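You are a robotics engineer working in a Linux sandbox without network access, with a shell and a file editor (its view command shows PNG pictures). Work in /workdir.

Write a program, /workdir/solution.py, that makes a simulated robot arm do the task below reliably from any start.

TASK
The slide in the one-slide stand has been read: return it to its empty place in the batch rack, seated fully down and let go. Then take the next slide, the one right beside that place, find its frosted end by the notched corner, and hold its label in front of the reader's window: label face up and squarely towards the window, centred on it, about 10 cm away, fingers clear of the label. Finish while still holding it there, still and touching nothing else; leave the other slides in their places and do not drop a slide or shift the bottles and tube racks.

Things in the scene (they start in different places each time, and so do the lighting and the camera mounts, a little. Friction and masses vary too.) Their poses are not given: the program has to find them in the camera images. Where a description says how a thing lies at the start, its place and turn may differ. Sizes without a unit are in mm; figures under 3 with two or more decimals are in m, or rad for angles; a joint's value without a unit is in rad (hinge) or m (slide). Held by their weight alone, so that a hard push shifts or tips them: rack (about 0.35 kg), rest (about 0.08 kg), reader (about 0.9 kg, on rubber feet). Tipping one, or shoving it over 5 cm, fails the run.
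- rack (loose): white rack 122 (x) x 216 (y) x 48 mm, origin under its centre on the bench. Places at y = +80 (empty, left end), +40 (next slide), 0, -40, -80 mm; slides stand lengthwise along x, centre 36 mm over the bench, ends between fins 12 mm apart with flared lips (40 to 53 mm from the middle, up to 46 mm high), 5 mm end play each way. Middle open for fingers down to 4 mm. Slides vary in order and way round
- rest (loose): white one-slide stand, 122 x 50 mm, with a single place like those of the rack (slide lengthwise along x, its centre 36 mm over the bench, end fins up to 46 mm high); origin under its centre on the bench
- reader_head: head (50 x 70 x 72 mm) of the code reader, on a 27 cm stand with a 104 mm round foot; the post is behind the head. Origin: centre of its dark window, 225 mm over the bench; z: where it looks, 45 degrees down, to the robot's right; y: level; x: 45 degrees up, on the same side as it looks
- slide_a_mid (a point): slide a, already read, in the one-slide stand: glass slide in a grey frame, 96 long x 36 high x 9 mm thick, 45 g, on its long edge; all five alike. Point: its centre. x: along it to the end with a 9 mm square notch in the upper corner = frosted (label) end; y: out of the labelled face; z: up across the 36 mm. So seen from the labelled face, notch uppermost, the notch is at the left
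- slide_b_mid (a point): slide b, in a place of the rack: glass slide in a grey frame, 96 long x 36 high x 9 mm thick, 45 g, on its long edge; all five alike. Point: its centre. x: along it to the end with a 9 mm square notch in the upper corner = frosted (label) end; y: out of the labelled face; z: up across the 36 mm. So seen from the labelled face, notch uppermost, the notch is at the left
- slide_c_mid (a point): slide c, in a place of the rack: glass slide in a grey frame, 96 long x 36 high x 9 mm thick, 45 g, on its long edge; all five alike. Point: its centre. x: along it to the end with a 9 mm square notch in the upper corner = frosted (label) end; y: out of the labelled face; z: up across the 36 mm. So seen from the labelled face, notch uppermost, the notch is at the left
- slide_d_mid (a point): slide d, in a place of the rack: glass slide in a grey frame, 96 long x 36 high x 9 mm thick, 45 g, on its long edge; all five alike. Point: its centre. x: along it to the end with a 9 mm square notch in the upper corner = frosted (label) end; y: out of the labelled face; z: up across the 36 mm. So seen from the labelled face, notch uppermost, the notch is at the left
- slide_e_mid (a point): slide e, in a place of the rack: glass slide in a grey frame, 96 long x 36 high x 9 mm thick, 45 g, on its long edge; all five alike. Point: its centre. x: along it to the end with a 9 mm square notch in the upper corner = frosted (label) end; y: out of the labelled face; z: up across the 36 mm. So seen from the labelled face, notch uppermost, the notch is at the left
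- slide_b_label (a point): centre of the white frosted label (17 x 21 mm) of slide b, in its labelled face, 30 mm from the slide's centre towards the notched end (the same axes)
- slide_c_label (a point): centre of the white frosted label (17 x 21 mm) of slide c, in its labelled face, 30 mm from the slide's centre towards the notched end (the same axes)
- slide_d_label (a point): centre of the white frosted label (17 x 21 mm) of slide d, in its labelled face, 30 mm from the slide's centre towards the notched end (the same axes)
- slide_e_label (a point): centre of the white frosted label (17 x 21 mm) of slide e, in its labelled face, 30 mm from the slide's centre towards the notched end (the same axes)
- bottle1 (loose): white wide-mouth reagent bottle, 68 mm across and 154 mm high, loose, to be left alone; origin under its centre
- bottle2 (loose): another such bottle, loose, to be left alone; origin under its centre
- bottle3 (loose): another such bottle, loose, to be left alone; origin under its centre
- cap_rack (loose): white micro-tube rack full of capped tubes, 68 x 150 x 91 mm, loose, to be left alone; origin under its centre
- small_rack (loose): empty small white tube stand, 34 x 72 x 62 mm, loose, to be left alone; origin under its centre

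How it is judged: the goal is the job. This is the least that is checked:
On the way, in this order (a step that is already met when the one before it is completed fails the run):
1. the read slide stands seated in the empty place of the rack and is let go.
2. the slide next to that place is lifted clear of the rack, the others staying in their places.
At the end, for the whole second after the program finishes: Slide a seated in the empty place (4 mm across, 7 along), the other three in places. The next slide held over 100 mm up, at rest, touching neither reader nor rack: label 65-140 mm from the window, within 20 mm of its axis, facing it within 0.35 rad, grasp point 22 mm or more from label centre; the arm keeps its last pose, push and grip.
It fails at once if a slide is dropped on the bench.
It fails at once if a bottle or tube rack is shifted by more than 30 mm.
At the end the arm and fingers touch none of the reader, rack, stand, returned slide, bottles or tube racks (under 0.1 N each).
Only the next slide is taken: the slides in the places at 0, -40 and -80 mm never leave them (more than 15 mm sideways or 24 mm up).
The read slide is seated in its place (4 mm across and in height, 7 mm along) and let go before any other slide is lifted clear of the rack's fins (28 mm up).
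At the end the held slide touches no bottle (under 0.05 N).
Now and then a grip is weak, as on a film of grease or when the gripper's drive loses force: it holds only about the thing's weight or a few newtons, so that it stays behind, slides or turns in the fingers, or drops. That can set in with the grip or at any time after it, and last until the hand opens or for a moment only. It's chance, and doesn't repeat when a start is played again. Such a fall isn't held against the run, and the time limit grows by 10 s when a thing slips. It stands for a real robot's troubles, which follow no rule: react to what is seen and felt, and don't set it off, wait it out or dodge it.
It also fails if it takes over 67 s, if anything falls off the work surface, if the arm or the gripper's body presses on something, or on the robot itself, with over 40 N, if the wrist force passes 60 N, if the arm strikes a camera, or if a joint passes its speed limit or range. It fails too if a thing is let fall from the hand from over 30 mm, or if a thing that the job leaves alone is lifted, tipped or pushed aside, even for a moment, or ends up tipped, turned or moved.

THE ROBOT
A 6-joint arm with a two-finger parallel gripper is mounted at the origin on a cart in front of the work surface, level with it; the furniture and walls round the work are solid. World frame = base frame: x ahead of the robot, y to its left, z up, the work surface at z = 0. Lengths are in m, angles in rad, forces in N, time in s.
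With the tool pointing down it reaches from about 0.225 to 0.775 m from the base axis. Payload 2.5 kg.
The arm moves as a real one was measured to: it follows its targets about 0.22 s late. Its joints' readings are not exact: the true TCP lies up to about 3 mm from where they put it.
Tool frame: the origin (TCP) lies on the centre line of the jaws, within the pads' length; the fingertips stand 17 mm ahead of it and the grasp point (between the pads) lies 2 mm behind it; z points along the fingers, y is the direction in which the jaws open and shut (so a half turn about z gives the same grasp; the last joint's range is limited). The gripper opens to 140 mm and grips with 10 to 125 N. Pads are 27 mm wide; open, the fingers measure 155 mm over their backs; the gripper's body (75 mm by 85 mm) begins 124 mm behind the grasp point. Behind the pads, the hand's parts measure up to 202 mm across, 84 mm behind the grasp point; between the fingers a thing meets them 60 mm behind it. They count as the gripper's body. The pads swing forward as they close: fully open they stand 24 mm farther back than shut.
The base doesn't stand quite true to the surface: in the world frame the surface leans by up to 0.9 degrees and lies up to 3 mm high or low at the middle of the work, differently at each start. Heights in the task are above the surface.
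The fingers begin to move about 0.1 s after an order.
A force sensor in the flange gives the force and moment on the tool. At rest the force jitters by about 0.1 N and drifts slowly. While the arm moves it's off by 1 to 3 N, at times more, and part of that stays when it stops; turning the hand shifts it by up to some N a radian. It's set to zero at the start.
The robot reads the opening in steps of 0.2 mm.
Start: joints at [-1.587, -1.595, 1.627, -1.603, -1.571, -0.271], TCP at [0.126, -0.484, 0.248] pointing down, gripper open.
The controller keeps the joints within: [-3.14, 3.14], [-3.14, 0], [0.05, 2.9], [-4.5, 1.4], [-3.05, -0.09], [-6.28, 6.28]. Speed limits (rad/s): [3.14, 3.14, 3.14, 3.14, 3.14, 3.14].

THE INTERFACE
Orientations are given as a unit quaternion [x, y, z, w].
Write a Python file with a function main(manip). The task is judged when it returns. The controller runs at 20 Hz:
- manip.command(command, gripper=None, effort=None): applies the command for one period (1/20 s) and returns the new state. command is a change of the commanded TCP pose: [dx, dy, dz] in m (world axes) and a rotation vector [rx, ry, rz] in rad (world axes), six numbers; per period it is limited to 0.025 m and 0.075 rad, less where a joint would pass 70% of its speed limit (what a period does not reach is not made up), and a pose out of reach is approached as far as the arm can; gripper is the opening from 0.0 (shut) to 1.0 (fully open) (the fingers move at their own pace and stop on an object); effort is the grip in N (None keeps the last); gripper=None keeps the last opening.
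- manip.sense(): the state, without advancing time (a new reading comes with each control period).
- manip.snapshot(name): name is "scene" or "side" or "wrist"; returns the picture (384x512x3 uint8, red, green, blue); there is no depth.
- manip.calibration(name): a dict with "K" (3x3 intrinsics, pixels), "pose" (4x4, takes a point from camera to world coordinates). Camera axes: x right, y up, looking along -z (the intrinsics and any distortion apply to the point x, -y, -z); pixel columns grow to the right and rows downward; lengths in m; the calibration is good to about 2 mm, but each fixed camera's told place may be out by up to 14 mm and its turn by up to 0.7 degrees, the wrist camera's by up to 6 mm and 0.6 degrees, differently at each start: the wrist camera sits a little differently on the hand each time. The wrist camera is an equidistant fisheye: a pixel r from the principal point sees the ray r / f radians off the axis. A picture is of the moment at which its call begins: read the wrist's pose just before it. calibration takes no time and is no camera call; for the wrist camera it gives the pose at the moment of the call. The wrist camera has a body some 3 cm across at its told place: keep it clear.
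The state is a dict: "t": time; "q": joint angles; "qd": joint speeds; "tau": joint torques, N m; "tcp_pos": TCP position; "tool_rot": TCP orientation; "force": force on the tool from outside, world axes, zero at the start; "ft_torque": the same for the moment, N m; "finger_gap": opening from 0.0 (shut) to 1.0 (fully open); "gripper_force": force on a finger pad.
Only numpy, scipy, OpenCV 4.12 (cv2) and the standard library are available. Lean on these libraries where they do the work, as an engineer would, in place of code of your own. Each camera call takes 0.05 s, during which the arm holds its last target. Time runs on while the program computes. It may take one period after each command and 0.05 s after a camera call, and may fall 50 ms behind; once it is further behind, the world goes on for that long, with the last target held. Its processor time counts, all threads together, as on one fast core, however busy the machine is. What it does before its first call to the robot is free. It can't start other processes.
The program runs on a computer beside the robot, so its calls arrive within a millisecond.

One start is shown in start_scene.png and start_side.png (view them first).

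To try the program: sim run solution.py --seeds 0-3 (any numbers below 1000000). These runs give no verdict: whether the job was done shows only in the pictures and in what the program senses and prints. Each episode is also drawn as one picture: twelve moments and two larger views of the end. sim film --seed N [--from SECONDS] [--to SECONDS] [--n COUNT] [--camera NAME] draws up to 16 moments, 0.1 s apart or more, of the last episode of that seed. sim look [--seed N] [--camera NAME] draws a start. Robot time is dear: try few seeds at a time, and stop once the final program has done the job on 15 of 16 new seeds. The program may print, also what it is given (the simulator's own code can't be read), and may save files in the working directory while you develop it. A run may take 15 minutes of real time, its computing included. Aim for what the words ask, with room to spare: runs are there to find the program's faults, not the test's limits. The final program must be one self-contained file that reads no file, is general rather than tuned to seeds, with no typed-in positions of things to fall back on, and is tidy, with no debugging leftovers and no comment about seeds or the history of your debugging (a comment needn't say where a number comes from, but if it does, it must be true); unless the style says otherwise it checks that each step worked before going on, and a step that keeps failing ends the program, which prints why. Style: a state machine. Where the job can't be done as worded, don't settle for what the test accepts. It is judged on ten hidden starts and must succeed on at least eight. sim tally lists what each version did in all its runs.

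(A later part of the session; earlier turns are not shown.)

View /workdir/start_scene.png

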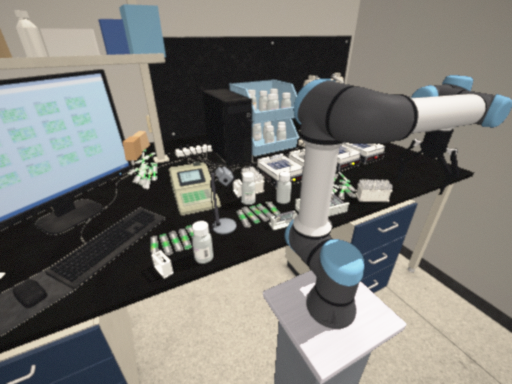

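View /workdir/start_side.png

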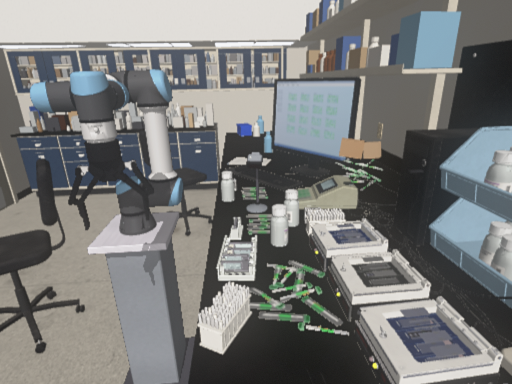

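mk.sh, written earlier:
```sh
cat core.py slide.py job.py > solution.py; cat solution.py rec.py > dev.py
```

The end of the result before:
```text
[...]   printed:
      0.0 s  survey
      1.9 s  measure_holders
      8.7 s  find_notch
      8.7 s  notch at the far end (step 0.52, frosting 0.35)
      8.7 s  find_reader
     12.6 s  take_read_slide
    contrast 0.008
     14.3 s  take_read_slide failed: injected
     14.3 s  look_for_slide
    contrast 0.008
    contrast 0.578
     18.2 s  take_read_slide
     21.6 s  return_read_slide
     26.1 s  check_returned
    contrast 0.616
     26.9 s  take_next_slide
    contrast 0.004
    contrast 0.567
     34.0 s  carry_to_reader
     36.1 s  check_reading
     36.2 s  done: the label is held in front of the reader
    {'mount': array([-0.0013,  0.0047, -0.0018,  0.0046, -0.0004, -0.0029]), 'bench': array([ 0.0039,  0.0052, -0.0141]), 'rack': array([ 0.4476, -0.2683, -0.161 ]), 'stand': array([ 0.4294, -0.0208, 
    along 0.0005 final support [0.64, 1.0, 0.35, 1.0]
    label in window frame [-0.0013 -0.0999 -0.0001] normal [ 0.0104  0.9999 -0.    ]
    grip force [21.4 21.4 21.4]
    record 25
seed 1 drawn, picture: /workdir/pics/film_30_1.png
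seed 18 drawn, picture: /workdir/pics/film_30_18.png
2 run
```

```bash
cd /workdir; cat core.py; sed -n 1,55p slide.py; awk 'length>120' solution.py; python3 - <<'E'
import re,ast
s=open('solution.py').read()
for n in set(re.findall(r'def (\w+)|^(\w+) =',s,re.M)):
    n=n[0] or n[1]
    if len(re.findall(r'\b'+n+r'\b',s))<2: print('unused',n)
E
```

```text
"""Return the read slide to the rack, then show the next slide's label to the reader.

Everything is located with the wrist camera: edge models of the rack, the stand and the reader
are fitted to several pictures at once, together with the camera's mounting error and the lean
of the bench. The job itself is the state machine in class Job.
"""
import collections
import itertools

import cv2
import numpy as np
from scipy.ndimage import map_coordinates
from scipy.optimize import least_squares
from scipy.spatial.transform import Rotation
from scipy.stats import theilslopes

cv2.setNumThreads(1)

# ---------------------------------------------------------------- dimensions (m)
PERIOD = 0.05
STROKE = 0.140
SLIDE_HALF = np.array([0.048, 0.0045, 0.018])
NOTCH = 0.009
LABEL_X = 0.030
SEAT_Z = 0.036                  # centre of a seated slide over the bench
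EMPTY_Y, NEXT_Y = 0.080, 0.040  # places in the rack
DOT_PITCH, DOT_RADIUS, DOT_Z = 0.022, 0.0056, 0.004   # marks on the floor of a place

RACK_BOXES = np.array([[(0.054, -0.108, 0), (0.061, 0.108, 0.048)],
                       [(-0.061, -0.108, 0), (-0.054, 0.108, 0.048)],
                       [(-0.056, -0.108, 0), (0.056, 0.108, 0.018)]])
STAND_BOXES = np.array([[(-0.061, -0.025, 0), (0.061, 0.025, 0.003)],
                        [(0.053, -0.015, 0), (0.058, 0.015, 0.045)],
                        [(-0.058, -0.015, 0), (-0.053, 0.015, 0.045)]])

# The reader's frame has its origin under the centre of its foot; the head looks towards -y.
READER_LOOK = np.array([0, -1, -1]) / np.sqrt(2)
READER_UP = np.array([0, -1, 1]) / np.sqrt(2)
WINDOW_CENTRE = np.array([0, -0.0386, 0.225])
WINDOW_HALF = (0.025, 0.017)
BEZEL_CENTRE = WINDOW_CENTRE + 0.025 * READER_UP - 0.0144 * READER_LOOK
FOOT_RADIUS, FOOT_Z = 0.052, 0.006
POST_Y, POST_RADIUS = 0.0365, 0.0063

WORK_CENTRE = np.array([0.50, -0.05, 0.0])   # middle of the area that is searched
WORK_HALF = (0.22, 0.44)

# ---------------------------------------------------------------- handling
GRIP_Z = 0.037          # TCP over the bench when a seated slide is gripped
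HOVER = 0.060           # lift that takes a slide clear of fins, walls and other slides
GRIP_FORCE = 20.0
WEAK_FORCE = 17.0       # a pad force under this means that the grip is failing
NARROW_GAP = 0.026      # opening that fits between neighbouring slides
READING_DISTANCE = 0.100
CAMERA_AHEAD = 0.067    # of the tool axis, along the x of the tool


# ---------------------------------------------------------------- geometry
def frame(position=(0, 0, 0), rotvec=(0, 0, 0)):
    pose = np.eye(4)
    pose[:3, :3] = cv2.Rodrigues(np.array(rotvec, float))[0]
    pose[:3, 3] = position
    return pose


def apply(pose, points):
    return np.asarray(points) @ pose[:3, :3].T + pose[:3, 3]


def difference(goal, start):
    """Translation and rotation vector, in world axes, that take start to goal."""
    turn = Rotation.from_matrix(goal[:3, :3] @ start[:3, :3].T)
    return np.r_[goal[:3, 3] - start[:3, 3], turn.as_rotvec()]


def shifted(pose, step):
    moved = frame(pose[:3, 3] + step[:3], step[3:])
    moved[:3, :3] = moved[:3, :3] @ pose[:3, :3]
    return moved


def raised(pose, height):
    return frame((0, 0, height)) @ pose


inv = np.linalg.inv
DOWN = frame(rotvec=(np.pi, 0, 0))
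HALF_TURN = frame(rotvec=(0, 0, np.pi))


class StepFailed(Exception):
    """A step did not have the effect it should have had."""


# ---------------------------------------------------------------- arm
class Arm:
    def __init__(self, manip):
        self.manip = manip
        self.state = manip.sense()
        self.target = self.pose

    @property
    def pose(self):
        pose = frame(self.state["tcp_pos"])
        pose[:3, :3] = Rotation.from_quat(self.state["tool_rot"]).as_matrix()
        return pose

    @property
    def gap(self):
        return self.state["finger_gap"] * STROKE

    def step(self, delta=np.zeros(6), gripper=None):
        self.state = self.manip.command(delta, gripper=gripper, effort=GRIP_FORCE)
        self.target = shifted(self.target, delta)

    def wait(self, seconds):
        for _ in range(round(seconds / PERIOD)):
            self.step()

    def settle(self):
        self.wait(0.25)
        for _ in range(20):
            if np.abs(self.state["qd"]).max() < 0.008:
                break
            self.step()

    def halt(self):
        """Take back the part of the command that the arm has not carried out yet."""
        self.step(np.clip(difference(self.pose, self.target), -0.014, 0.014))

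    def move(self, *goals, speed=0.42, settle=True, watch=None):
        """Pass through the goals with a smooth start and stop; watch() is called every period."""
        poses = [self.target, *goals]
        legs = [difference(end, start) for start, end in zip(poses, goals)]
        times = np.cumsum([0] + [max(np.linalg.norm(leg[:3]) / speed, np.linalg.norm(leg[3:]) / 1.4, 1e-6)
                                 for leg in legs])
        pace = np.convolve(np.ones(int(times[-1] / PERIOD) + 1), np.ones(6))
        for time in np.cumsum(pace) / pace.sum() * times[-1]:
            leg = min(np.searchsorted(times, time), len(legs)) - 1
            share = (time - times[leg]) / (times[leg + 1] - times[leg])
            self.step(difference(shifted(poses[leg], legs[leg] * share), self.target))
            if watch:
                watch()
        if settle:
            self.settle()

    def descend(self, goal, up, top_speed, beyond):
        """Go down against `up`, slowing to a creep, until touching or `beyond` below the goal.

        Returns the height over the goal at which something was touched, or None.
        """
        free = np.array(self.state["force"])
        while (height := (self.target[:3, 3] - goal[:3, 3]) @ up) > -beyond:
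            speed = np.clip(6 * (height - 0.003), 0.006, top_speed)
            self.step(np.r_[-up * speed * PERIOD, 0, 0, 0])
            if np.linalg.norm(self.state["force"] - free) > 4:
                self.halt()
                return (self.pose[:3, 3] - goal[:3, 3]) @ up
        return None

    def set_gap(self, gap):
        self.step(gripper=gap / STROKE)

    def wait_for_fingers(self):
        self.wait(0.1)
        gaps = []
        while len(gaps) < 3 or (np.ptp(gaps[-3:]) > 0.0003 and len(gaps) < 40):
            self.step()
            gaps.append(self.gap)

    def picture(self):
        self.state = self.manip.sense()
        calibration = self.manip.calibration("wrist")
        return Picture(self.manip.snapshot("wrist"), calibration, self.pose, self.gap)


# ---------------------------------------------------------------- pictures
class Picture:
    """A wrist picture, with the poses at which it was taken."""

    def __init__(self, image, calibration, tool, gap):
        self.K, self.told_pose = np.array(calibration["K"]), np.array(calibration["pose"])
        self.tool, self.gap = tool, gap
        self.rgb = cv2.GaussianBlur(image.astype(np.float32), (0, 0), 0.6)
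        red, green, blue = cv2.split(self.rgb)
        self.grey = (red + green + blue) / 3
        self.redness = cv2.GaussianBlur(6 * (red - green), (0, 0), 0.6)
        self.log_rgb = cv2.split(np.log(self.rgb + 30))

    def project(self, camera, points):
        """Pixels of points; camera is the camera's pose in the points' frame."""
        p = (np.asarray(points) - camera[:3, 3]) @ camera[:3, :3] * (1, -1, -1)
        off = np.hypot(p[..., :1], p[..., 1:2]) + 1e-12
        return self.K[:2, 2] + self.K[0, 0] * p[..., :2] * np.arctan2(off, p[..., 2:]) / off

    def rays(self, camera, pixels):
        p = (pixels - self.K[:2, 2]) / self.K[0, 0]
        angle = np.linalg.norm(p, axis=1)
        return np.c_[p * np.sinc(angle / np.pi)[:, None], np.cos(angle)] * (1, -1, -1) @ camera[:3, :3].T

    def colours(self, camera, points):
        """Logarithmic colour at each point."""
        pixels = self.project(camera, points)
        return np.stack([sample(channel, pixels) for channel in self.log_rgb], axis=-1)

    def unobstructed(self, pixels):
        """Which pixels lie inside the picture and clear of the hand."""
        u, v = pixels[..., 0], pixels[..., 1]
        aside = abs(u - self.K[0, 2])
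        if self.gap > 0.13:
            hand = np.where(aside < 70, 305, 200)
        else:
            hand = np.maximum(200, 190 + 0.55 * aside * (self.gap < 0.035))
        return (u > 6) & (u < 505) & (v > 6) & (v < hand)


def sample(channel, pixels):
    return map_coordinates(channel, [pixels[..., 1], pixels[..., 0]], order=1, mode="nearest")


def find_edges(channel, pixels, normals, reach, least):
    """Strongest rise of the channel along each normal: its pixel, and whether there is one."""
    offsets = np.arange(-reach - 0.5, reach + 0.6, 0.5)
    profile = sample(channel, pixels[:, None] + offsets[:, None] * normals[:, None])
    rise = profile[:, 2:] - profile[:, :-2]
    best = rise[:, 1:-1].argmax(axis=1) + 1
    before, peak, after = (rise[np.arange(len(best)), best + k] for k in (-1, 0, 1))
    offset = offsets[best + 1] + 0.25 * (before - after) / np.minimum(before - 2 * peak + after, -1e-6)
    return pixels + normals * offset[:, None], (peak > least) & (peak >= before) & (peak >= after)


# ---------------------------------------------------------------- edge models
def segment(start, end, spacing=0.004):
    """Rows of (point, tangent) along a straight edge."""
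    start, end = np.array(start, float), np.array(end, float)
    length = np.linalg.norm(end - start)
    count = max(int(length / spacing), 1)
    points = start + np.outer((np.arange(count) + 0.5) / count, end - start)
    return np.c_[points, np.tile((end - start) / length, (count, 1))]


def circle(centre, radius, count, sense):
    angle = np.linspace(0, 2 * np.pi, count, endpoint=False)
    cos, sin, zero = np.cos(angle), np.sin(angle), np.zeros(count)
    return np.c_[centre + radius * np.c_[cos, sin, zero], sense * np.c_[-sin, cos, zero]]


def box_edges(boxes):
    return np.vstack([segment(a, b) for box in boxes
                      for a, b in itertools.combinations(itertools.product(*box.T), 2)
                      if np.count_nonzero(np.subtract(a, b)) == 1])


def window_edges():
    corners = [WINDOW_CENTRE + (sx * WINDOW_HALF[0], 0, 0) + sy * WINDOW_HALF[1] * READER_UP
               for sx, sy in ((-1, 1), (1, 1), (1, -1), (-1, -1))]
    return np.vstack([segment(a, b)[1:-1] for a, b in zip(corners, np.roll(corners, -1, axis=0))])


def hits(origin, rays, boxes):
    spans = (boxes[:, :, None] - origin) / rays
    return (spans.min(axis=1).max(axis=2) < spans.max(axis=1).min(axis=2)).any(axis=0)


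class Outline:
    """Edges of a thing, brighter to the right of their direction as seen in a picture.

    If solid boxes are given, only the edges on their silhouette are used, brighter inside.
    """

    def __init__(self, thing, edges, channel="grey", solid=None, contrast=10):
        self.thing, self.edges, self.solid = thing, edges, solid
        self.channel, self.contrast = channel, contrast

    def match(self, picture, camera, reach):
        """Model points, their pixels as found, the edge normals, and how many were looked for."""
        points = self.edges[:, :3]
        pixels = picture.project(camera, points)
        along = picture.project(camera, points + 1e-4 * self.edges[:, 3:]) - pixels
        normals = along[:, ::-1] * (-1, 1) / np.linalg.norm(along, axis=1, keepdims=True)
        usable = picture.unobstructed(pixels)
        if self.solid is not None:
            right, left = (hits(camera[:3, 3], picture.rays(camera, pixels + side * normals), self.solid)
                           for side in (0.3, -0.3))
            usable &= right != left
            normals[left] *= -1
        points, pixels, normals = points[usable], pixels[usable], normals[usable]
        pixels, found = find_edges(getattr(picture, self.channel), pixels, normals, reach, self.contrast)
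        return points[found], pixels[found], normals[found], len(found)


SEATED_BOX = np.array([[-SLIDE_HALF, SLIDE_HALF]]) + (0, 0, SEAT_Z)
RACK_RIM = Outline("rack", box_edges(RACK_BOXES),
                   solid=np.vstack([RACK_BOXES] + [SEATED_BOX + (0, y, 0) for y in (NEXT_Y, 0, -NEXT_Y, -EMPTY_Y)]))
RACK_DOTS = Outline("rack", np.vstack([circle((k * DOT_PITCH, EMPTY_Y, DOT_Z), DOT_RADIUS, 12, 1)
                                       for k in (-1, 0, 1)]))
STAND_RIM = Outline("stand", box_edges(STAND_BOXES), solid=np.r_[STAND_BOXES, SEATED_BOX])
WINDOW = Outline("reader", window_edges(), channel="redness")
FOOT = Outline("reader", circle((0, 0, FOOT_Z), FOOT_RADIUS, 48, -1))
BEZEL = Outline("reader", segment(BEZEL_CENTRE + (0.028, 0, 0), BEZEL_CENTRE - (0.028, 0, 0), 0.002))
POST = Outline("reader", np.r_[segment((-POST_RADIUS, POST_Y, 0.03), (-POST_RADIUS, POST_Y, 0.17), 0.007),
                               segment((POST_RADIUS, POST_Y, 0.17), (POST_RADIUS, POST_Y, 0.03), 0.007)],
               contrast=4)
HOLDER_OUTLINES = (RACK_RIM, RACK_DOTS, STAND_RIM)
READER_OUTLINES = (FOOT, BEZEL, POST, WINDOW)


# ---------------------------------------------------------------- scene
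CELL = 0.004   # of the plan view that is searched


def kernel_grid(radius):
    span = int(radius / CELL) + 5
    return np.mgrid[-span:span + 1, -span:span + 1] * CELL


def border(outside):
    return (outside > 0.003) & (outside < 0.018)


def mean_over(image, mask):
    return cv2.filter2D(image, -1, (mask / mask.sum()).astype(np.float32), borderType=cv2.BORDER_CONSTANT)


def best_peaks(score, count=6):
    rows, columns = np.nonzero(score == cv2.dilate(score, np.ones((7, 7))))
    order = np.argsort(-score[rows, columns])[:count]
    return rows[order], columns[order]


class Scene:
    """Poses of the things, the lean of the bench and the camera's mounting error."""

    SPREAD = {"mount": np.r_[[0.003] * 3, [0.006] * 3], "bench": np.array([0.003, 0.009, 0.009])}

    def __init__(self):
        self.values = {name: np.zeros(len(spread)) for name, spread in self.SPREAD.items()}

    def pose(self, thing):
        height, roll, pitch = self.values["bench"]
        bench = frame(WORK_CENTRE + (0, 0, height), (roll, pitch, 0)) @ frame(-WORK_CENTRE)
        if thing == "bench":
            return bench
        x, y, yaw = self.values[thing]
        return bench @ frame((x, y, 0), (0, 0, yaw))

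    def camera(self, picture, reference):
        """Pose of the camera in the reference frame."""
        return inv(reference) @ picture.told_pose @ frame(*np.split(self.values["mount"], 2))

    def match(self, sightings, reach):
        return [(picture, outline.thing, *outline.match(picture, self.camera(picture, self.pose(outline.thing)), reach))
                for picture, outline in sightings]

    def solve(self, matches, free, tolerance):
        """Adjust the free values so that the matched model points fall on their edges."""
        if sum(len(match[2]) for match in matches) < 15:
            raise StepFailed(f"too few edges of the {matches[0][1]} are seen")
        cuts = np.cumsum([len(self.values[name]) for name in free])[:-1]
        spread = np.concatenate([self.SPREAD.get(name, [np.inf] * 3) for name in free])

        def residuals(x):
            self.values.update(zip(free, np.split(x.copy(), cuts)))
            to_thing = {thing: inv(self.pose(thing)) for thing in {match[1] for match in matches}}
            mount = frame(*np.split(self.values["mount"], 2))
            errors = [((picture.project(to_thing[thing] @ picture.told_pose @ mount, points) - pixels)
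                       * normals).sum(axis=1) for picture, thing, points, pixels, normals, _ in matches]
            return np.concatenate(errors + [0.5 * x / spread])

        start = np.concatenate([self.values[name] for name in free])
        residuals(least_squares(residuals, start, bounds=(-4 * spread, 4 * spread), loss="cauchy",
                                f_scale=tolerance, x_scale="jac", ftol=1e-3, max_nfev=10).x)

    def fit(self, sightings, free, reaches):
        """Fit (picture, outline) pairs, looking for the edges ever closer to the outlines."""
        for reach in reaches:
            self.solve(self.match(sightings, reach), free, max(reach / 5, 0.4))

    def calibrate(self, sightings, turned):
        """Fit the holders and the mounting, given one more sighting made with the hand turned.

        The mounting error puts that outline well off its edges, so it is matched on its own first.
        """
        free, thing = ["mount", "bench", "rack", "stand"], turned[1].thing
        self.fit(sightings, free, (8, 4))
        matches, before = self.match(sightings, 2), self.values[thing]
        self.fit([turned], [thing], (24, 12, 6, 3))
        matches += self.match([turned], 2)
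        self.values[thing] = before
        self.solve(matches, free, 8)
        self.fit(sightings + [turned], free, (4, 2))

    def support(self, picture, outline, reach=1):
        """Share of the outline that lies on an edge of the picture."""
        points, _, _, wanted = outline.match(picture, self.camera(picture, self.pose(outline.thing)), reach)
        return len(points) / max(wanted, 15)

    def choose(self, picture, outlines, starts):
        """Fit a thing from each start in turn and keep the pose that the edges support best."""
        thing, best, most = outlines[0].thing, None, 0.5
        for start in starts:
            self.values[thing] = np.array(start)
            try:
                self.fit([(picture, outline) for outline in outlines], [thing], (8, 4, 2))
            except StepFailed:
                continue
            support = np.mean([self.support(picture, outline) for outline in outlines])
            if support > most:
                best, most = self.values[thing], support
            if support > 0.75:
                break
        if best is None:
            raise StepFailed(f"the {thing} is not found")
        self.values[thing] = best

    def plan_view(self, picture, height):
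        """Grid over the bench at this height, and how white the picture is there (0 to 1)."""
        x, y = np.mgrid[-WORK_HALF[0]:WORK_HALF[0]:CELL, -WORK_HALF[1]:WORK_HALF[1]:CELL]
        grid = np.dstack([x, y, np.full_like(x, height)]) + WORK_CENTRE
        pixels = picture.project(self.camera(picture, self.pose("bench")), grid)
        level, seen = sample(picture.rgb.min(axis=2), pixels), picture.unobstructed(pixels)
        dark, bright = np.percentile(level[seen], (20, 97))
        white = np.where(seen, np.clip((level - dark) / (0.7 * (bright - dark)), 0, 1), 0.2)
        return grid[..., :2], white.astype(np.float32)

    def find_holder(self, picture, outline, height):
        """Search for a white rectangle the size of the outline, dark on all four sides."""
        grid, white = self.plan_view(picture, height)
        half = outline.solid[:, 1, :2].max(axis=0)
        x, y = kernel_grid(np.hypot(*half))
        yaws, scores = np.radians(np.arange(-90, 90, 6)), []
        for yaw in yaws:
            along, across = x * np.cos(yaw) + y * np.sin(yaw), y * np.cos(yaw) - x * np.sin(yaw)
            beyond = np.array([along, -along, across, -across]) - np.repeat(half, 2)[:, None, None]
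            outside = beyond.max(axis=0)
            sides = [mean_over(white, (side == outside) & border(outside)) for side in beyond]
            scores.append(mean_over(white, outside < 0) - (np.max(sides, axis=0) + np.mean(sides, axis=0)) / 2)
        peaks = best_peaks(np.max(scores, axis=0))
        self.choose(picture, [outline], np.c_[grid[peaks], yaws[np.argmax(scores, axis=0)[peaks]]])

    def find_reader(self, picture):
        """Search for the round foot, then for the turn that puts head and post on their edges."""
        grid, white = self.plan_view(picture, FOOT_Z)
        outside = np.hypot(*kernel_grid(FOOT_RADIUS)) - FOOT_RADIUS
        score = mean_over(white, outside < 0) - 1.5 * mean_over(white, border(outside))

        def starts():
            for centre in grid[best_peaks(score)]:
                self.values["reader"] = np.r_[centre, 0]
                try:
                    self.fit([(picture, FOOT)], ["reader"], (6, 3))
                except StepFailed:
                    continue
                self.find_reader_turn([picture])
                yield self.values["reader"]

        self.choose(picture, READER_OUTLINES, starts())

    def find_reader_turn(self, pictures):
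        x, y, _ = self.values["reader"]

        def support(yaw):
            self.values["reader"] = np.array([x, y, yaw])
            return sum(self.support(picture, outline, 2)
                       for picture in pictures for outline in (BEZEL, POST, WINDOW))

        self.values["reader"] = np.array([x, y, max(np.arange(-0.9, 0.9, 0.04), key=support)])


# ---------------------------------------------------------------- slides
# A slide's frame here has its origin at the centre, x along its place and z up;
# `notch` is +1 or -1, the end of x at which the notch is.
LENGTH, THICK, TOP = SLIDE_HALF
HELD = inv(frame((0, 0, GRIP_Z - SEAT_Z)) @ DOWN)   # a slide in the tool frame, as gripped
NO_SLIP = (0.004, 0.004, 0.15)   # changes along, down and in pitch that are too small to count


def lattice(x, y, z):
    return np.stack(np.broadcast_arrays(x, y, z), axis=-1)


def edge_strength(colours):
    """Saturating measure (0 to 1) of the colour change at each sample of a profile."""
    return np.tanh(np.linalg.norm(np.gradient(colours, axis=0), axis=-1) / 0.06)


def seat_contrast(picture, camera):
    """Seen from above: how clearly both long edges of a seated slide stand out along the place."""
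    x, play = np.linspace(-0.036, 0.036, 25), np.arange(-0.002, 0.0021, 0.0005)[:, None]
    contrast = [np.linalg.norm(picture.colours(camera, lattice(x, play + side * (THICK + 0.0015), TOP))
                               - picture.colours(camera, lattice(x, play + side * (THICK - 0.0015), TOP)), axis=-1)
                for side in (1, -1)]
    return np.percentile(contrast, 30, axis=2).min(axis=0).max()


def notch_evidence(picture, camera):
    """From a slanting view of a seated slide: two signed measures of which end is the frosted one.

    The first is from the step that the notch makes in the top edge, the second from the frame,
    which is opaque beside the label where the other end shows glass.
    """
    x = np.arange(-0.058, 0.058, 0.0004)
    play = np.arange(-0.005, 0.0051, 0.0002)
    top, floor = (edge_strength(picture.colours(camera, lattice(x[:, None], np.linspace(-0.003, 0.003, 7), z))
                                .mean(axis=1)) for z in (TOP, TOP - NOTCH))
    step = [(np.interp(play + notch * (LENGTH - NOTCH), x, top) + np.interp(play - notch * LENGTH, x, top)
             + np.interp(play + notch * LENGTH, x, floor) - 60 * abs(play)).max() for notch in (1, -1)]
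    face = lattice(x[:, None], np.sign(camera[1, 3]) * THICK, np.linspace(-0.008, 0.008, 9))
    level = picture.colours(camera, face).mean(axis=(1, 2))
    darkest = [level[abs(x - notch * 0.019) < 0.005].min() for notch in (1, -1)]
    return step[0] - step[1], darkest[1] - darkest[0]


def shifts_around(centre, *spans):
    """Rows of (along, sunk, pitch) within the spans of a centre, and the cost of each."""
    steps = np.stack(np.meshgrid(*(np.linspace(-1, 1, 21 if span else 1) * bool(span) for span in spans)), axis=-1)
    return centre + steps.reshape(-1, 3) * spans, (steps.reshape(-1, 3) ** 2).sum(axis=1)


class Grip:
    """Where a slide lies in the hand, kept up to date from the wrist camera.

unused main
```

```bash
cd /workdir; sed -i 's/\bLENGTH\b/END/g; s/\bTHICK\b/FACE/g' slide.py job.py; sed -i 's/^END, FACE, TOP = SLIDE_HALF/&   # distances of its ends, faces and top edge from the centre/' slide.py; sh mk.sh; sim run solution.py --seeds 100-107 | grep -vE ' s  [a-z_]+$|printed' | cut -c1-200
```

```text
seed 100: ran (30.99 s, 1.74 s of it while the program computed)
  peaks (forces smoothed over 0.04 s; joint_speed as a share of its limit): {'wrist_N': 11.34, 'joint_speed': 0.53}
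      8.4 s  notch at the near end (step -0.99, frosting -0.24)
     29.6 s  done: the label is held in front of the reader
seed 101: ran (30.76 s, 2.81 s of it while the program computed)
  peaks (forces smoothed over 0.04 s; joint_speed as a share of its limit): {'wrist_N': 12.77, 'joint_speed': 0.56}
      8.9 s  notch at the far end (step 0.71, frosting 0.54)
     29.4 s  done: the label is held in front of the reader
seed 102: ran (31.82 s, 2.58 s of it while the program computed)
  peaks (forces smoothed over 0.04 s; joint_speed as a share of its limit): {'wrist_N': 12.24, 'joint_speed': 0.54}
      8.7 s  notch at the near end (step -0.17, frosting -0.44)
     30.5 s  done: the label is held in front of the reader
seed 103: ran (31.69 s, 1.99 s of it while the program computed)
  peaks (forces smoothed over 0.04 s; joint_speed as a share of its limit): {'wrist_N': 9.35, 'joint_speed': 0.57}
      8.2 s  notch at the near end (step -1.00, frosting -0.31)
     30.3 s  done: the label is held in front of the reader
seed 104: ran (38.83 s, 2.33 s of it while the program computed)
  peaks (forces smoothed over 0.04 s; joint_speed as a share of its limit): {'wrist_N': 12.02, 'joint_speed': 0.54}
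      8.7 s  notch at the near end (step -0.28, frosting -0.24)
     27.0 s  take_next_slide failed: poor grip: 8.7 mm, 10.6 N
     30.5 s  take_next_slide failed: poor grip: 8.7 mm, 10.6 N
     37.5 s  done: the label is held in front of the reader
seed 105: ran (29.74 s, 1.54 s of it while the program computed)
  peaks (forces smoothed over 0.04 s; joint_speed as a share of its limit): {'wrist_N': 12.34, 'joint_speed': 0.59}
      7.7 s  notch at the far end (step 1.05, frosting 0.47)
     28.4 s  done: the label is held in front of the reader
seed 106: ran (30.9 s, 2.85 s of it while the program computed)
  peaks (forces smoothed over 0.04 s; joint_speed as a share of its limit): {'wrist_N': 12.5, 'joint_speed': 0.54}
      8.7 s  notch at the far end (step 0.85, frosting 0.41)
     29.6 s  done: the label is held in front of the reader
seed 107: ran (32.67 s, 3.23 s of it while the program computed)
  peaks (forces smoothed over 0.04 s; joint_speed as a share of its limit): {'wrist_N': 11.51, 'joint_speed': 0.54}
      9.4 s  notch at the near end (step -1.03, frosting -0.54)
     31.3 s  done: the label is held in front of the reader
seed 100 drawn, picture: /workdir/pics/film_38_100.png
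seed 101 drawn, picture: /workdir/pics/film_38_101.png
seed 102 drawn, picture: /workdir/pics/film_38_102.png
seed 103 drawn, picture: /workdir/pics/film_38_103.png
seed 104 drawn, picture: /workdir/pics/film_38_104.png
seed 105 drawn, picture: /workdir/pics/film_38_105.png
seed 106 drawn, picture: /workdir/pics/film_38_106.png
seed 107 drawn, picture: /workdir/pics/film_38_107.png
8 run
```

```bash
cd /workdir; sim run solution.py --seeds 108-115 | grep -vE ' s  [a-z_]+$|printed|drawn' | cut -c1-200; python3 - <<'E'
import cv2,numpy as np,glob
for name,r in (('m',range(100,108)),('z',range(108,116))):
    T=[]
    for s in r:
        im=cv2.imread(glob.glob(f'pics/film_*_{s}.png')[0])[675:]
        a=im[130:370,60:540];b=cv2.resize(im[130:370,800:960],None,fx=1,fy=1)
        t=cv2.resize((255*(np.hstack([a,b])/255)**.7).astype('u1'),None,fx=1.55,fy=1.55,interpolation=cv2.INTER_CUBIC);cv2.putText(t,str(s),(5,25),0,.8,(0,255,255),2);T.append(t)
    cv2.imwrite(f'd/{name}.png',np.vstack([np.hstack(T[i:i+2]) for i in range(0,8,2)]))
E
```

View /workdir/d/m.png

View /workdir/d/z.png

```text
seed 108: ran (30.77 s, 1.62 s of it while the program computed)
  peaks (forces smoothed over 0.04 s; joint_speed as a share of its limit): {'wrist_N': 12.78, 'joint_speed': 0.54}
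      8.2 s  notch at the near end (step -1.19, frosting -0.32)
     29.4 s  done: the label is held in front of the reader
seed 109: ran (35.73 s, 2.62 s of it while the program computed)
  peaks (forces smoothed over 0.04 s; joint_speed as a share of its limit): {'wrist_N': 10.6, 'joint_speed': 0.53}
      9.2 s  notch at the near end (step -0.91, frosting -0.47)
     27.4 s  take_next_slide failed: poor grip: 8.5 mm, 13.9 N
     34.4 s  done: the label is held in front of the reader
seed 110: ran (31.76 s, 2.71 s of it while the program computed)
  peaks (forces smoothed over 0.04 s; joint_speed as a share of its limit): {'wrist_N': 12.63, 'joint_speed': 0.55}
      8.9 s  notch at the near end (step -0.83, frosting -0.39)
     30.4 s  done: the label is held in front of the reader
seed 111: ran (32.45 s, 3.15 s of it while the program computed)
  peaks (forces smoothed over 0.04 s; joint_speed as a share of its limit): {'wrist_N': 10.29, 'joint_speed': 0.53}
      9.6 s  notch at the near end (step -0.67, frosting -0.36)
     31.1 s  done: the label is held in front of the reader
seed 112: ran (33.94 s, 1.24 s of it while the program computed)
  peaks (forces smoothed over 0.04 s; joint_speed as a share of its limit): {'wrist_N': 10.24, 'joint_speed': 0.55}
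      8.0 s  notch at the near end (step -0.80, frosting -0.57)
     25.9 s  take_next_slide failed: poor grip: 8.7 mm, 8.1 N
     32.6 s  done: the label is held in front of the reader
seed 113: ran (32.12 s, 2.92 s of it while the program computed)
  peaks (forces smoothed over 0.04 s; joint_speed as a share of its limit): {'wrist_N': 13.2, 'joint_speed': 0.53}
      9.2 s  notch at the near end (step -0.70, frosting -0.54)
     30.8 s  done: the label is held in front of the reader
seed 114: ran (32.09 s, 2.84 s of it while the program computed)
  peaks (forces smoothed over 0.04 s; joint_speed as a share of its limit): {'wrist_N': 11.12, 'joint_speed': 0.58}
      9.2 s  notch at the near end (step -0.54, frosting -0.56)
     30.7 s  done: the label is held in front of the reader
seed 115: ran (32.32 s, 2.92 s of it while the program computed)
  peaks (forces smoothed over 0.04 s; joint_speed as a share of its limit): {'wrist_N': 9.34, 'joint_speed': 0.56}
      9.1 s  notch at the near end (step -1.09, frosting -0.55)
     31.0 s  done: the label is held in front of the reader
8 run
```

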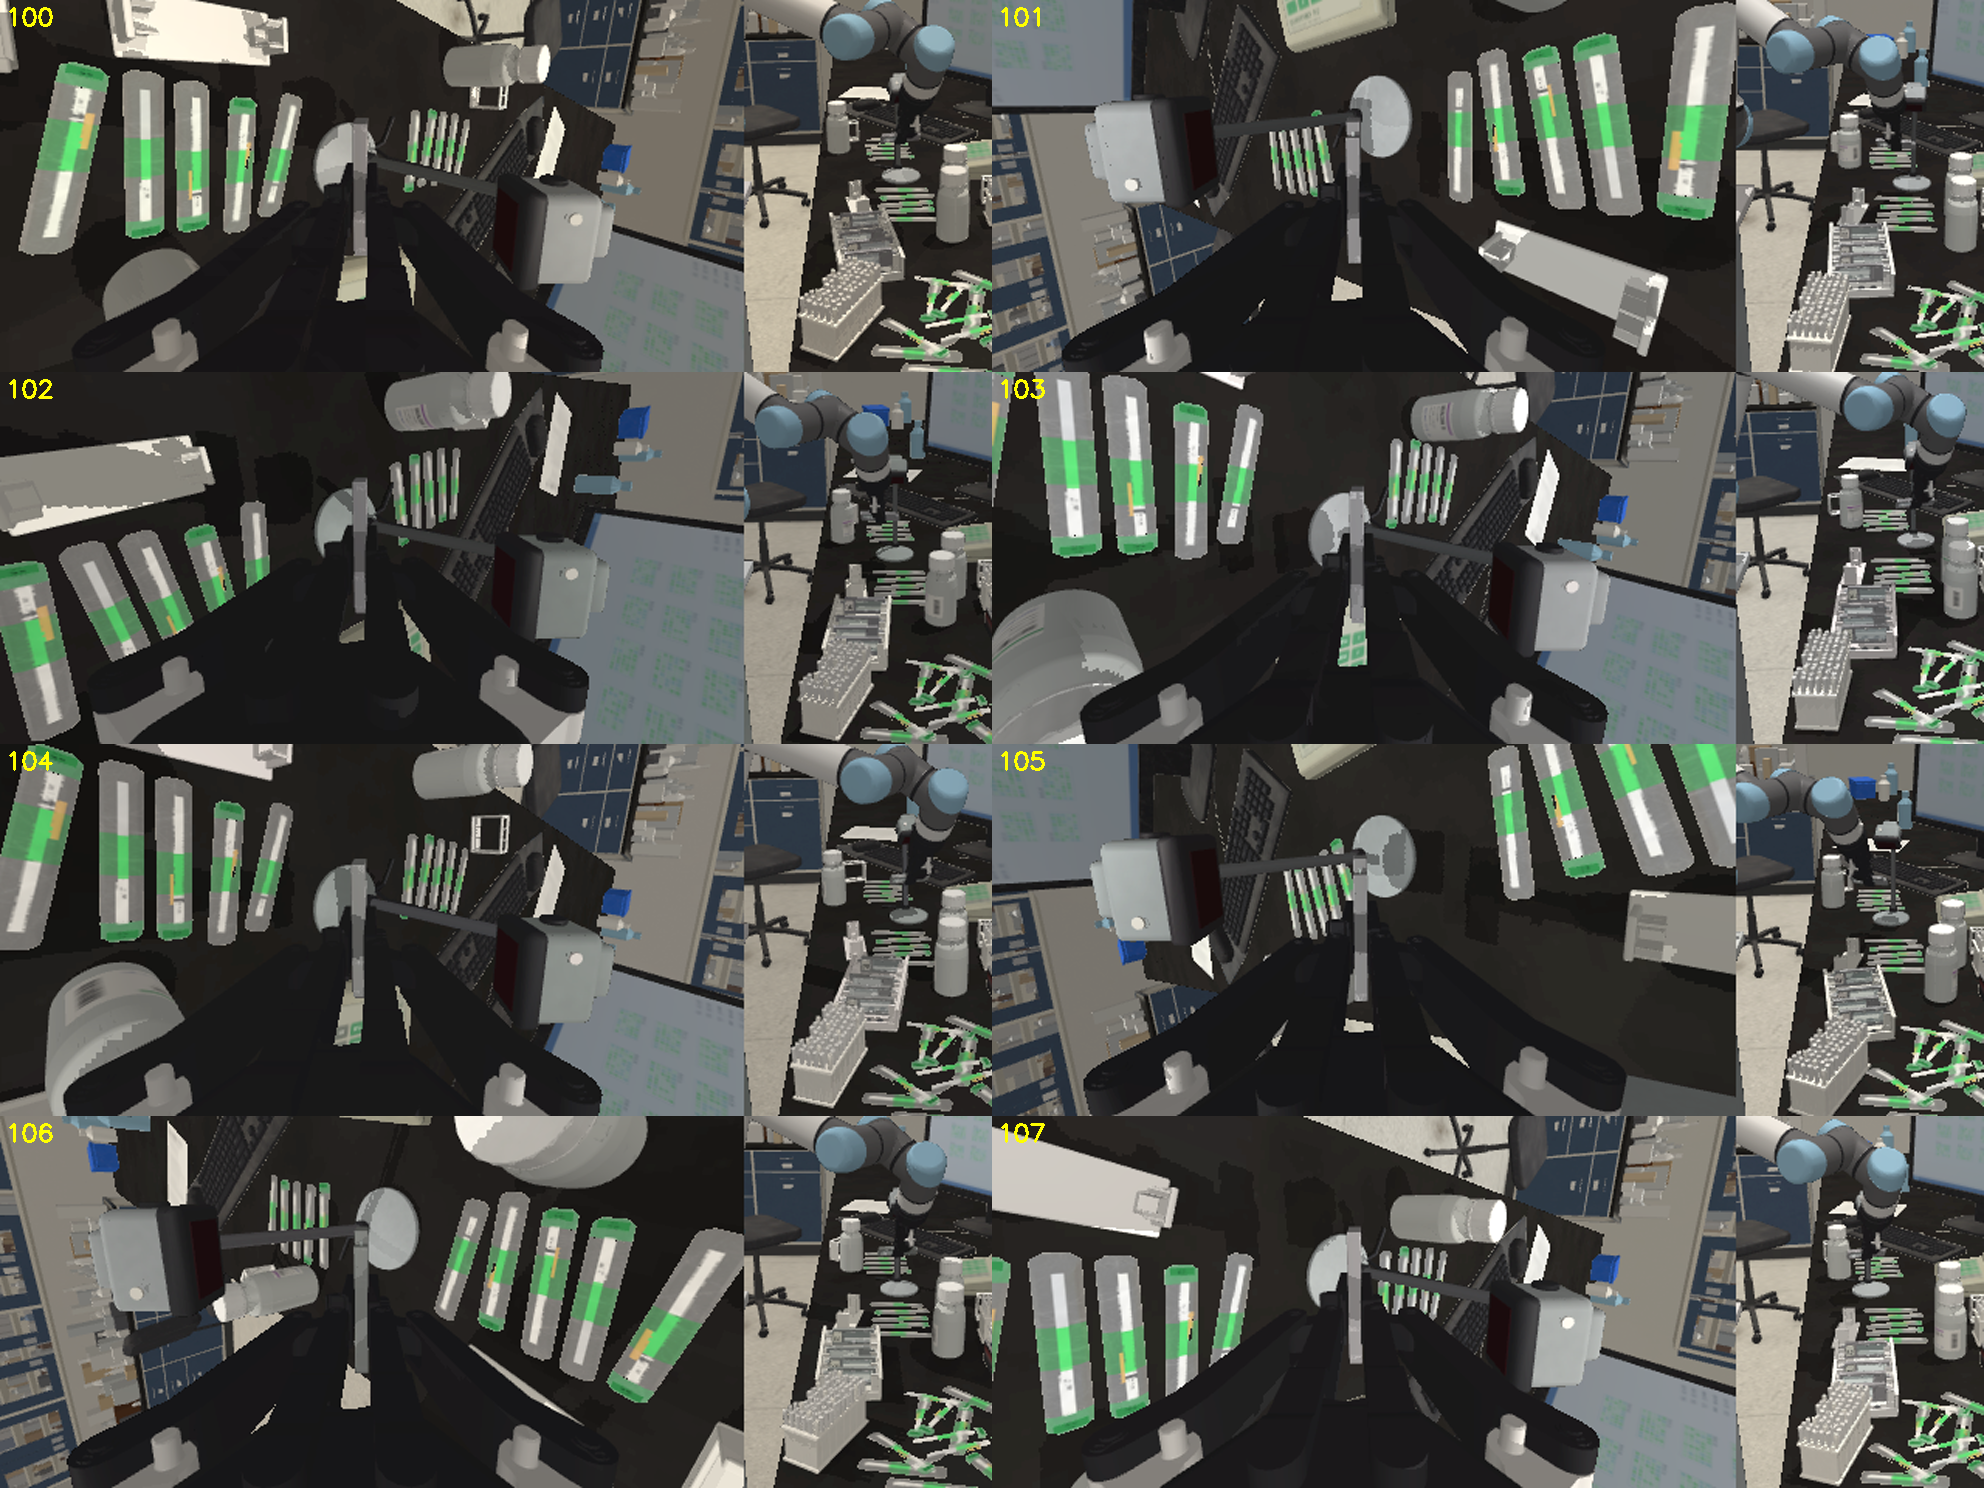

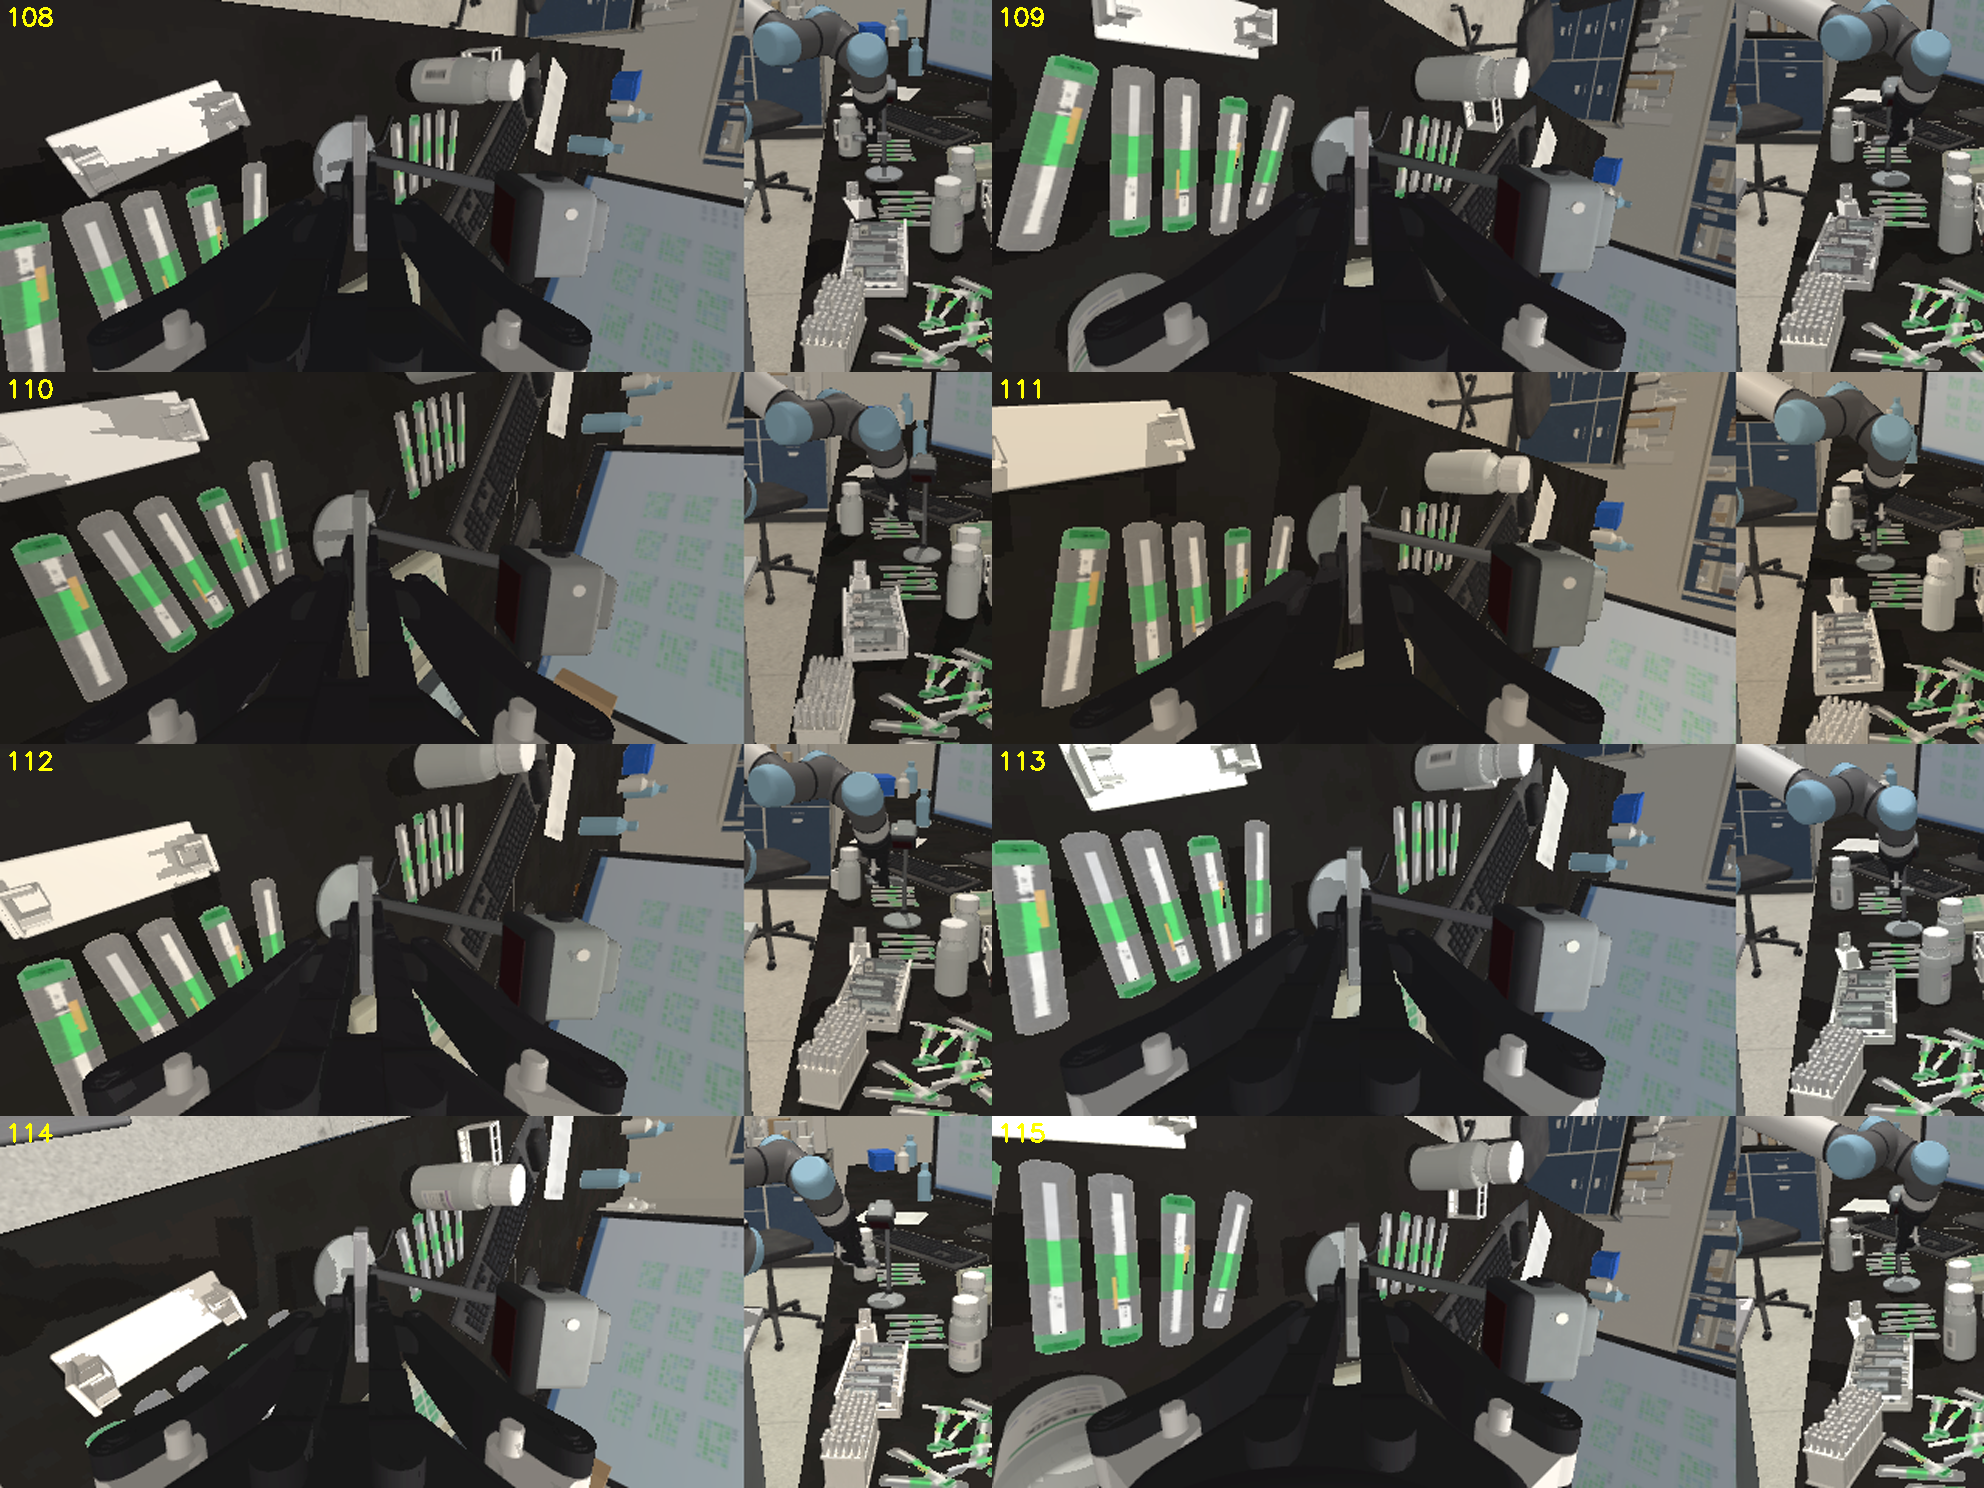

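```bash
cd /workdir; python3 - <<'E'
import cv2,numpy as np,glob
T=[]
for s in range(100,116):
    im=cv2.imread(glob.glob(f'pics/film_*_{s}.png')[0])[675:]
    t=cv2.resize((255*(im[190:315,272:317]/255)**.6).astype('u1'),None,fx=5,fy=5,interpolation=cv2.INTER_CUBIC);cv2.putText(t,str(s),(5,25),0,.8,(0,255,255),2);T.append(t)
cv2.imwrite('d/z.png',np.vstack([np.hstack(T[:8]),np.hstack(T[8:])]))
E
sim tally solution.py; sim film --seed 104 --from 20 --to 34 --n 12 --camera wrist
```

View /workdir/d/z.png

```text
versions 1-1: 1 runs
version 2, p1.py: 1 runs, on seeds 0; peak wrist force 2 N, highest fall 0 mm, largest shift of a thing to be left alone 0 mm
version 3, p2.py: 1 runs, on seeds 0; peak wrist force 2 N, highest fall 0 mm, largest shift of a thing to be left alone 0 mm
version 4, dev.py: 2 runs, on seeds 0-1; peak wrist force 17 N, highest fall 0 mm, largest shift of a thing to be left alone 0 mm
version 5, dev.py: 4 runs, on seeds 1-4; peak wrist force 19 N, highest fall 0 mm, largest shift of a thing to be left alone 0 mm
version 6, dev2.py: 1 runs, on seeds 1; peak wrist force 3 N, highest fall 0 mm, largest shift of a thing to be left alone 0 mm
version 7, dev.py: 4 runs, on seeds 4-7; peak wrist force 12 N, highest fall 0 mm, largest shift of a thing to be left alone 0 mm
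version 8, dev.py: 4 runs, on seeds 4,6,8-9; peak wrist force 14 N, highest fall 0 mm, largest shift of a thing to be left alone 0 mm
version 9, dev.py: 8 runs, on seeds 10-17; peak wrist force 12 N, highest fall 0 mm, largest shift of a thing to be left alone 0 mm
version 10, dev2.py: 1 runs, on seeds 11; peak wrist force 7 N, highest fall 1 mm, largest shift of a thing to be left alone 0 mm
version 11, dev3.py: 1 runs, on seeds 14; peak wrist force 12 N, highest fall 0 mm, largest shift of a thing to be left alone 0 mm
version 12, dev3.py: 2 runs, on seeds 1,18; peak wrist force 13 N, highest fall 0 mm, largest shift of a thing to be left alone 0 mm
version 13, solution.py as it stands: 16 runs, on seeds 100-115; peak wrist force 13 N, highest fall 0 mm, largest shift of a thing to be left alone 0 mm
picture: /workdir/pics/part_0_104.png
```

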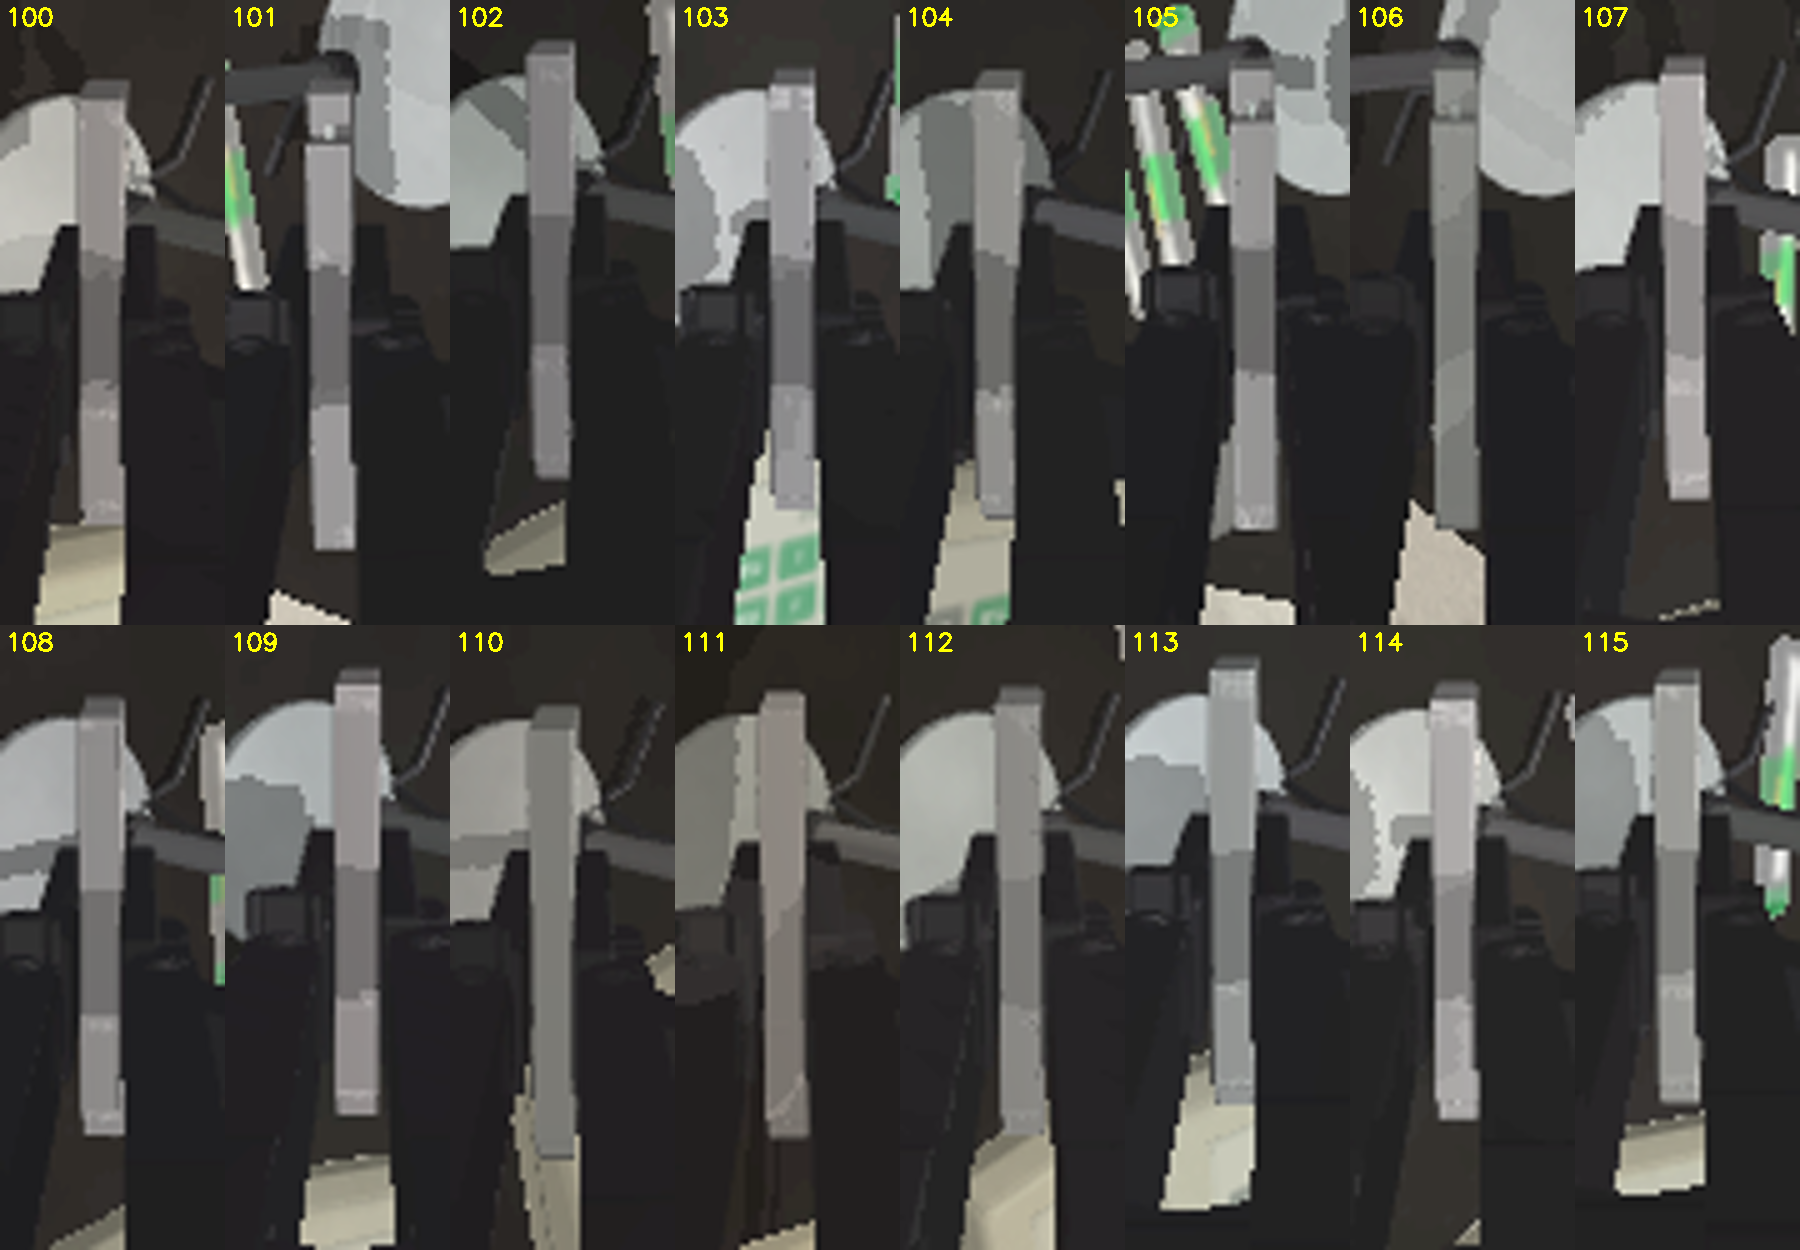

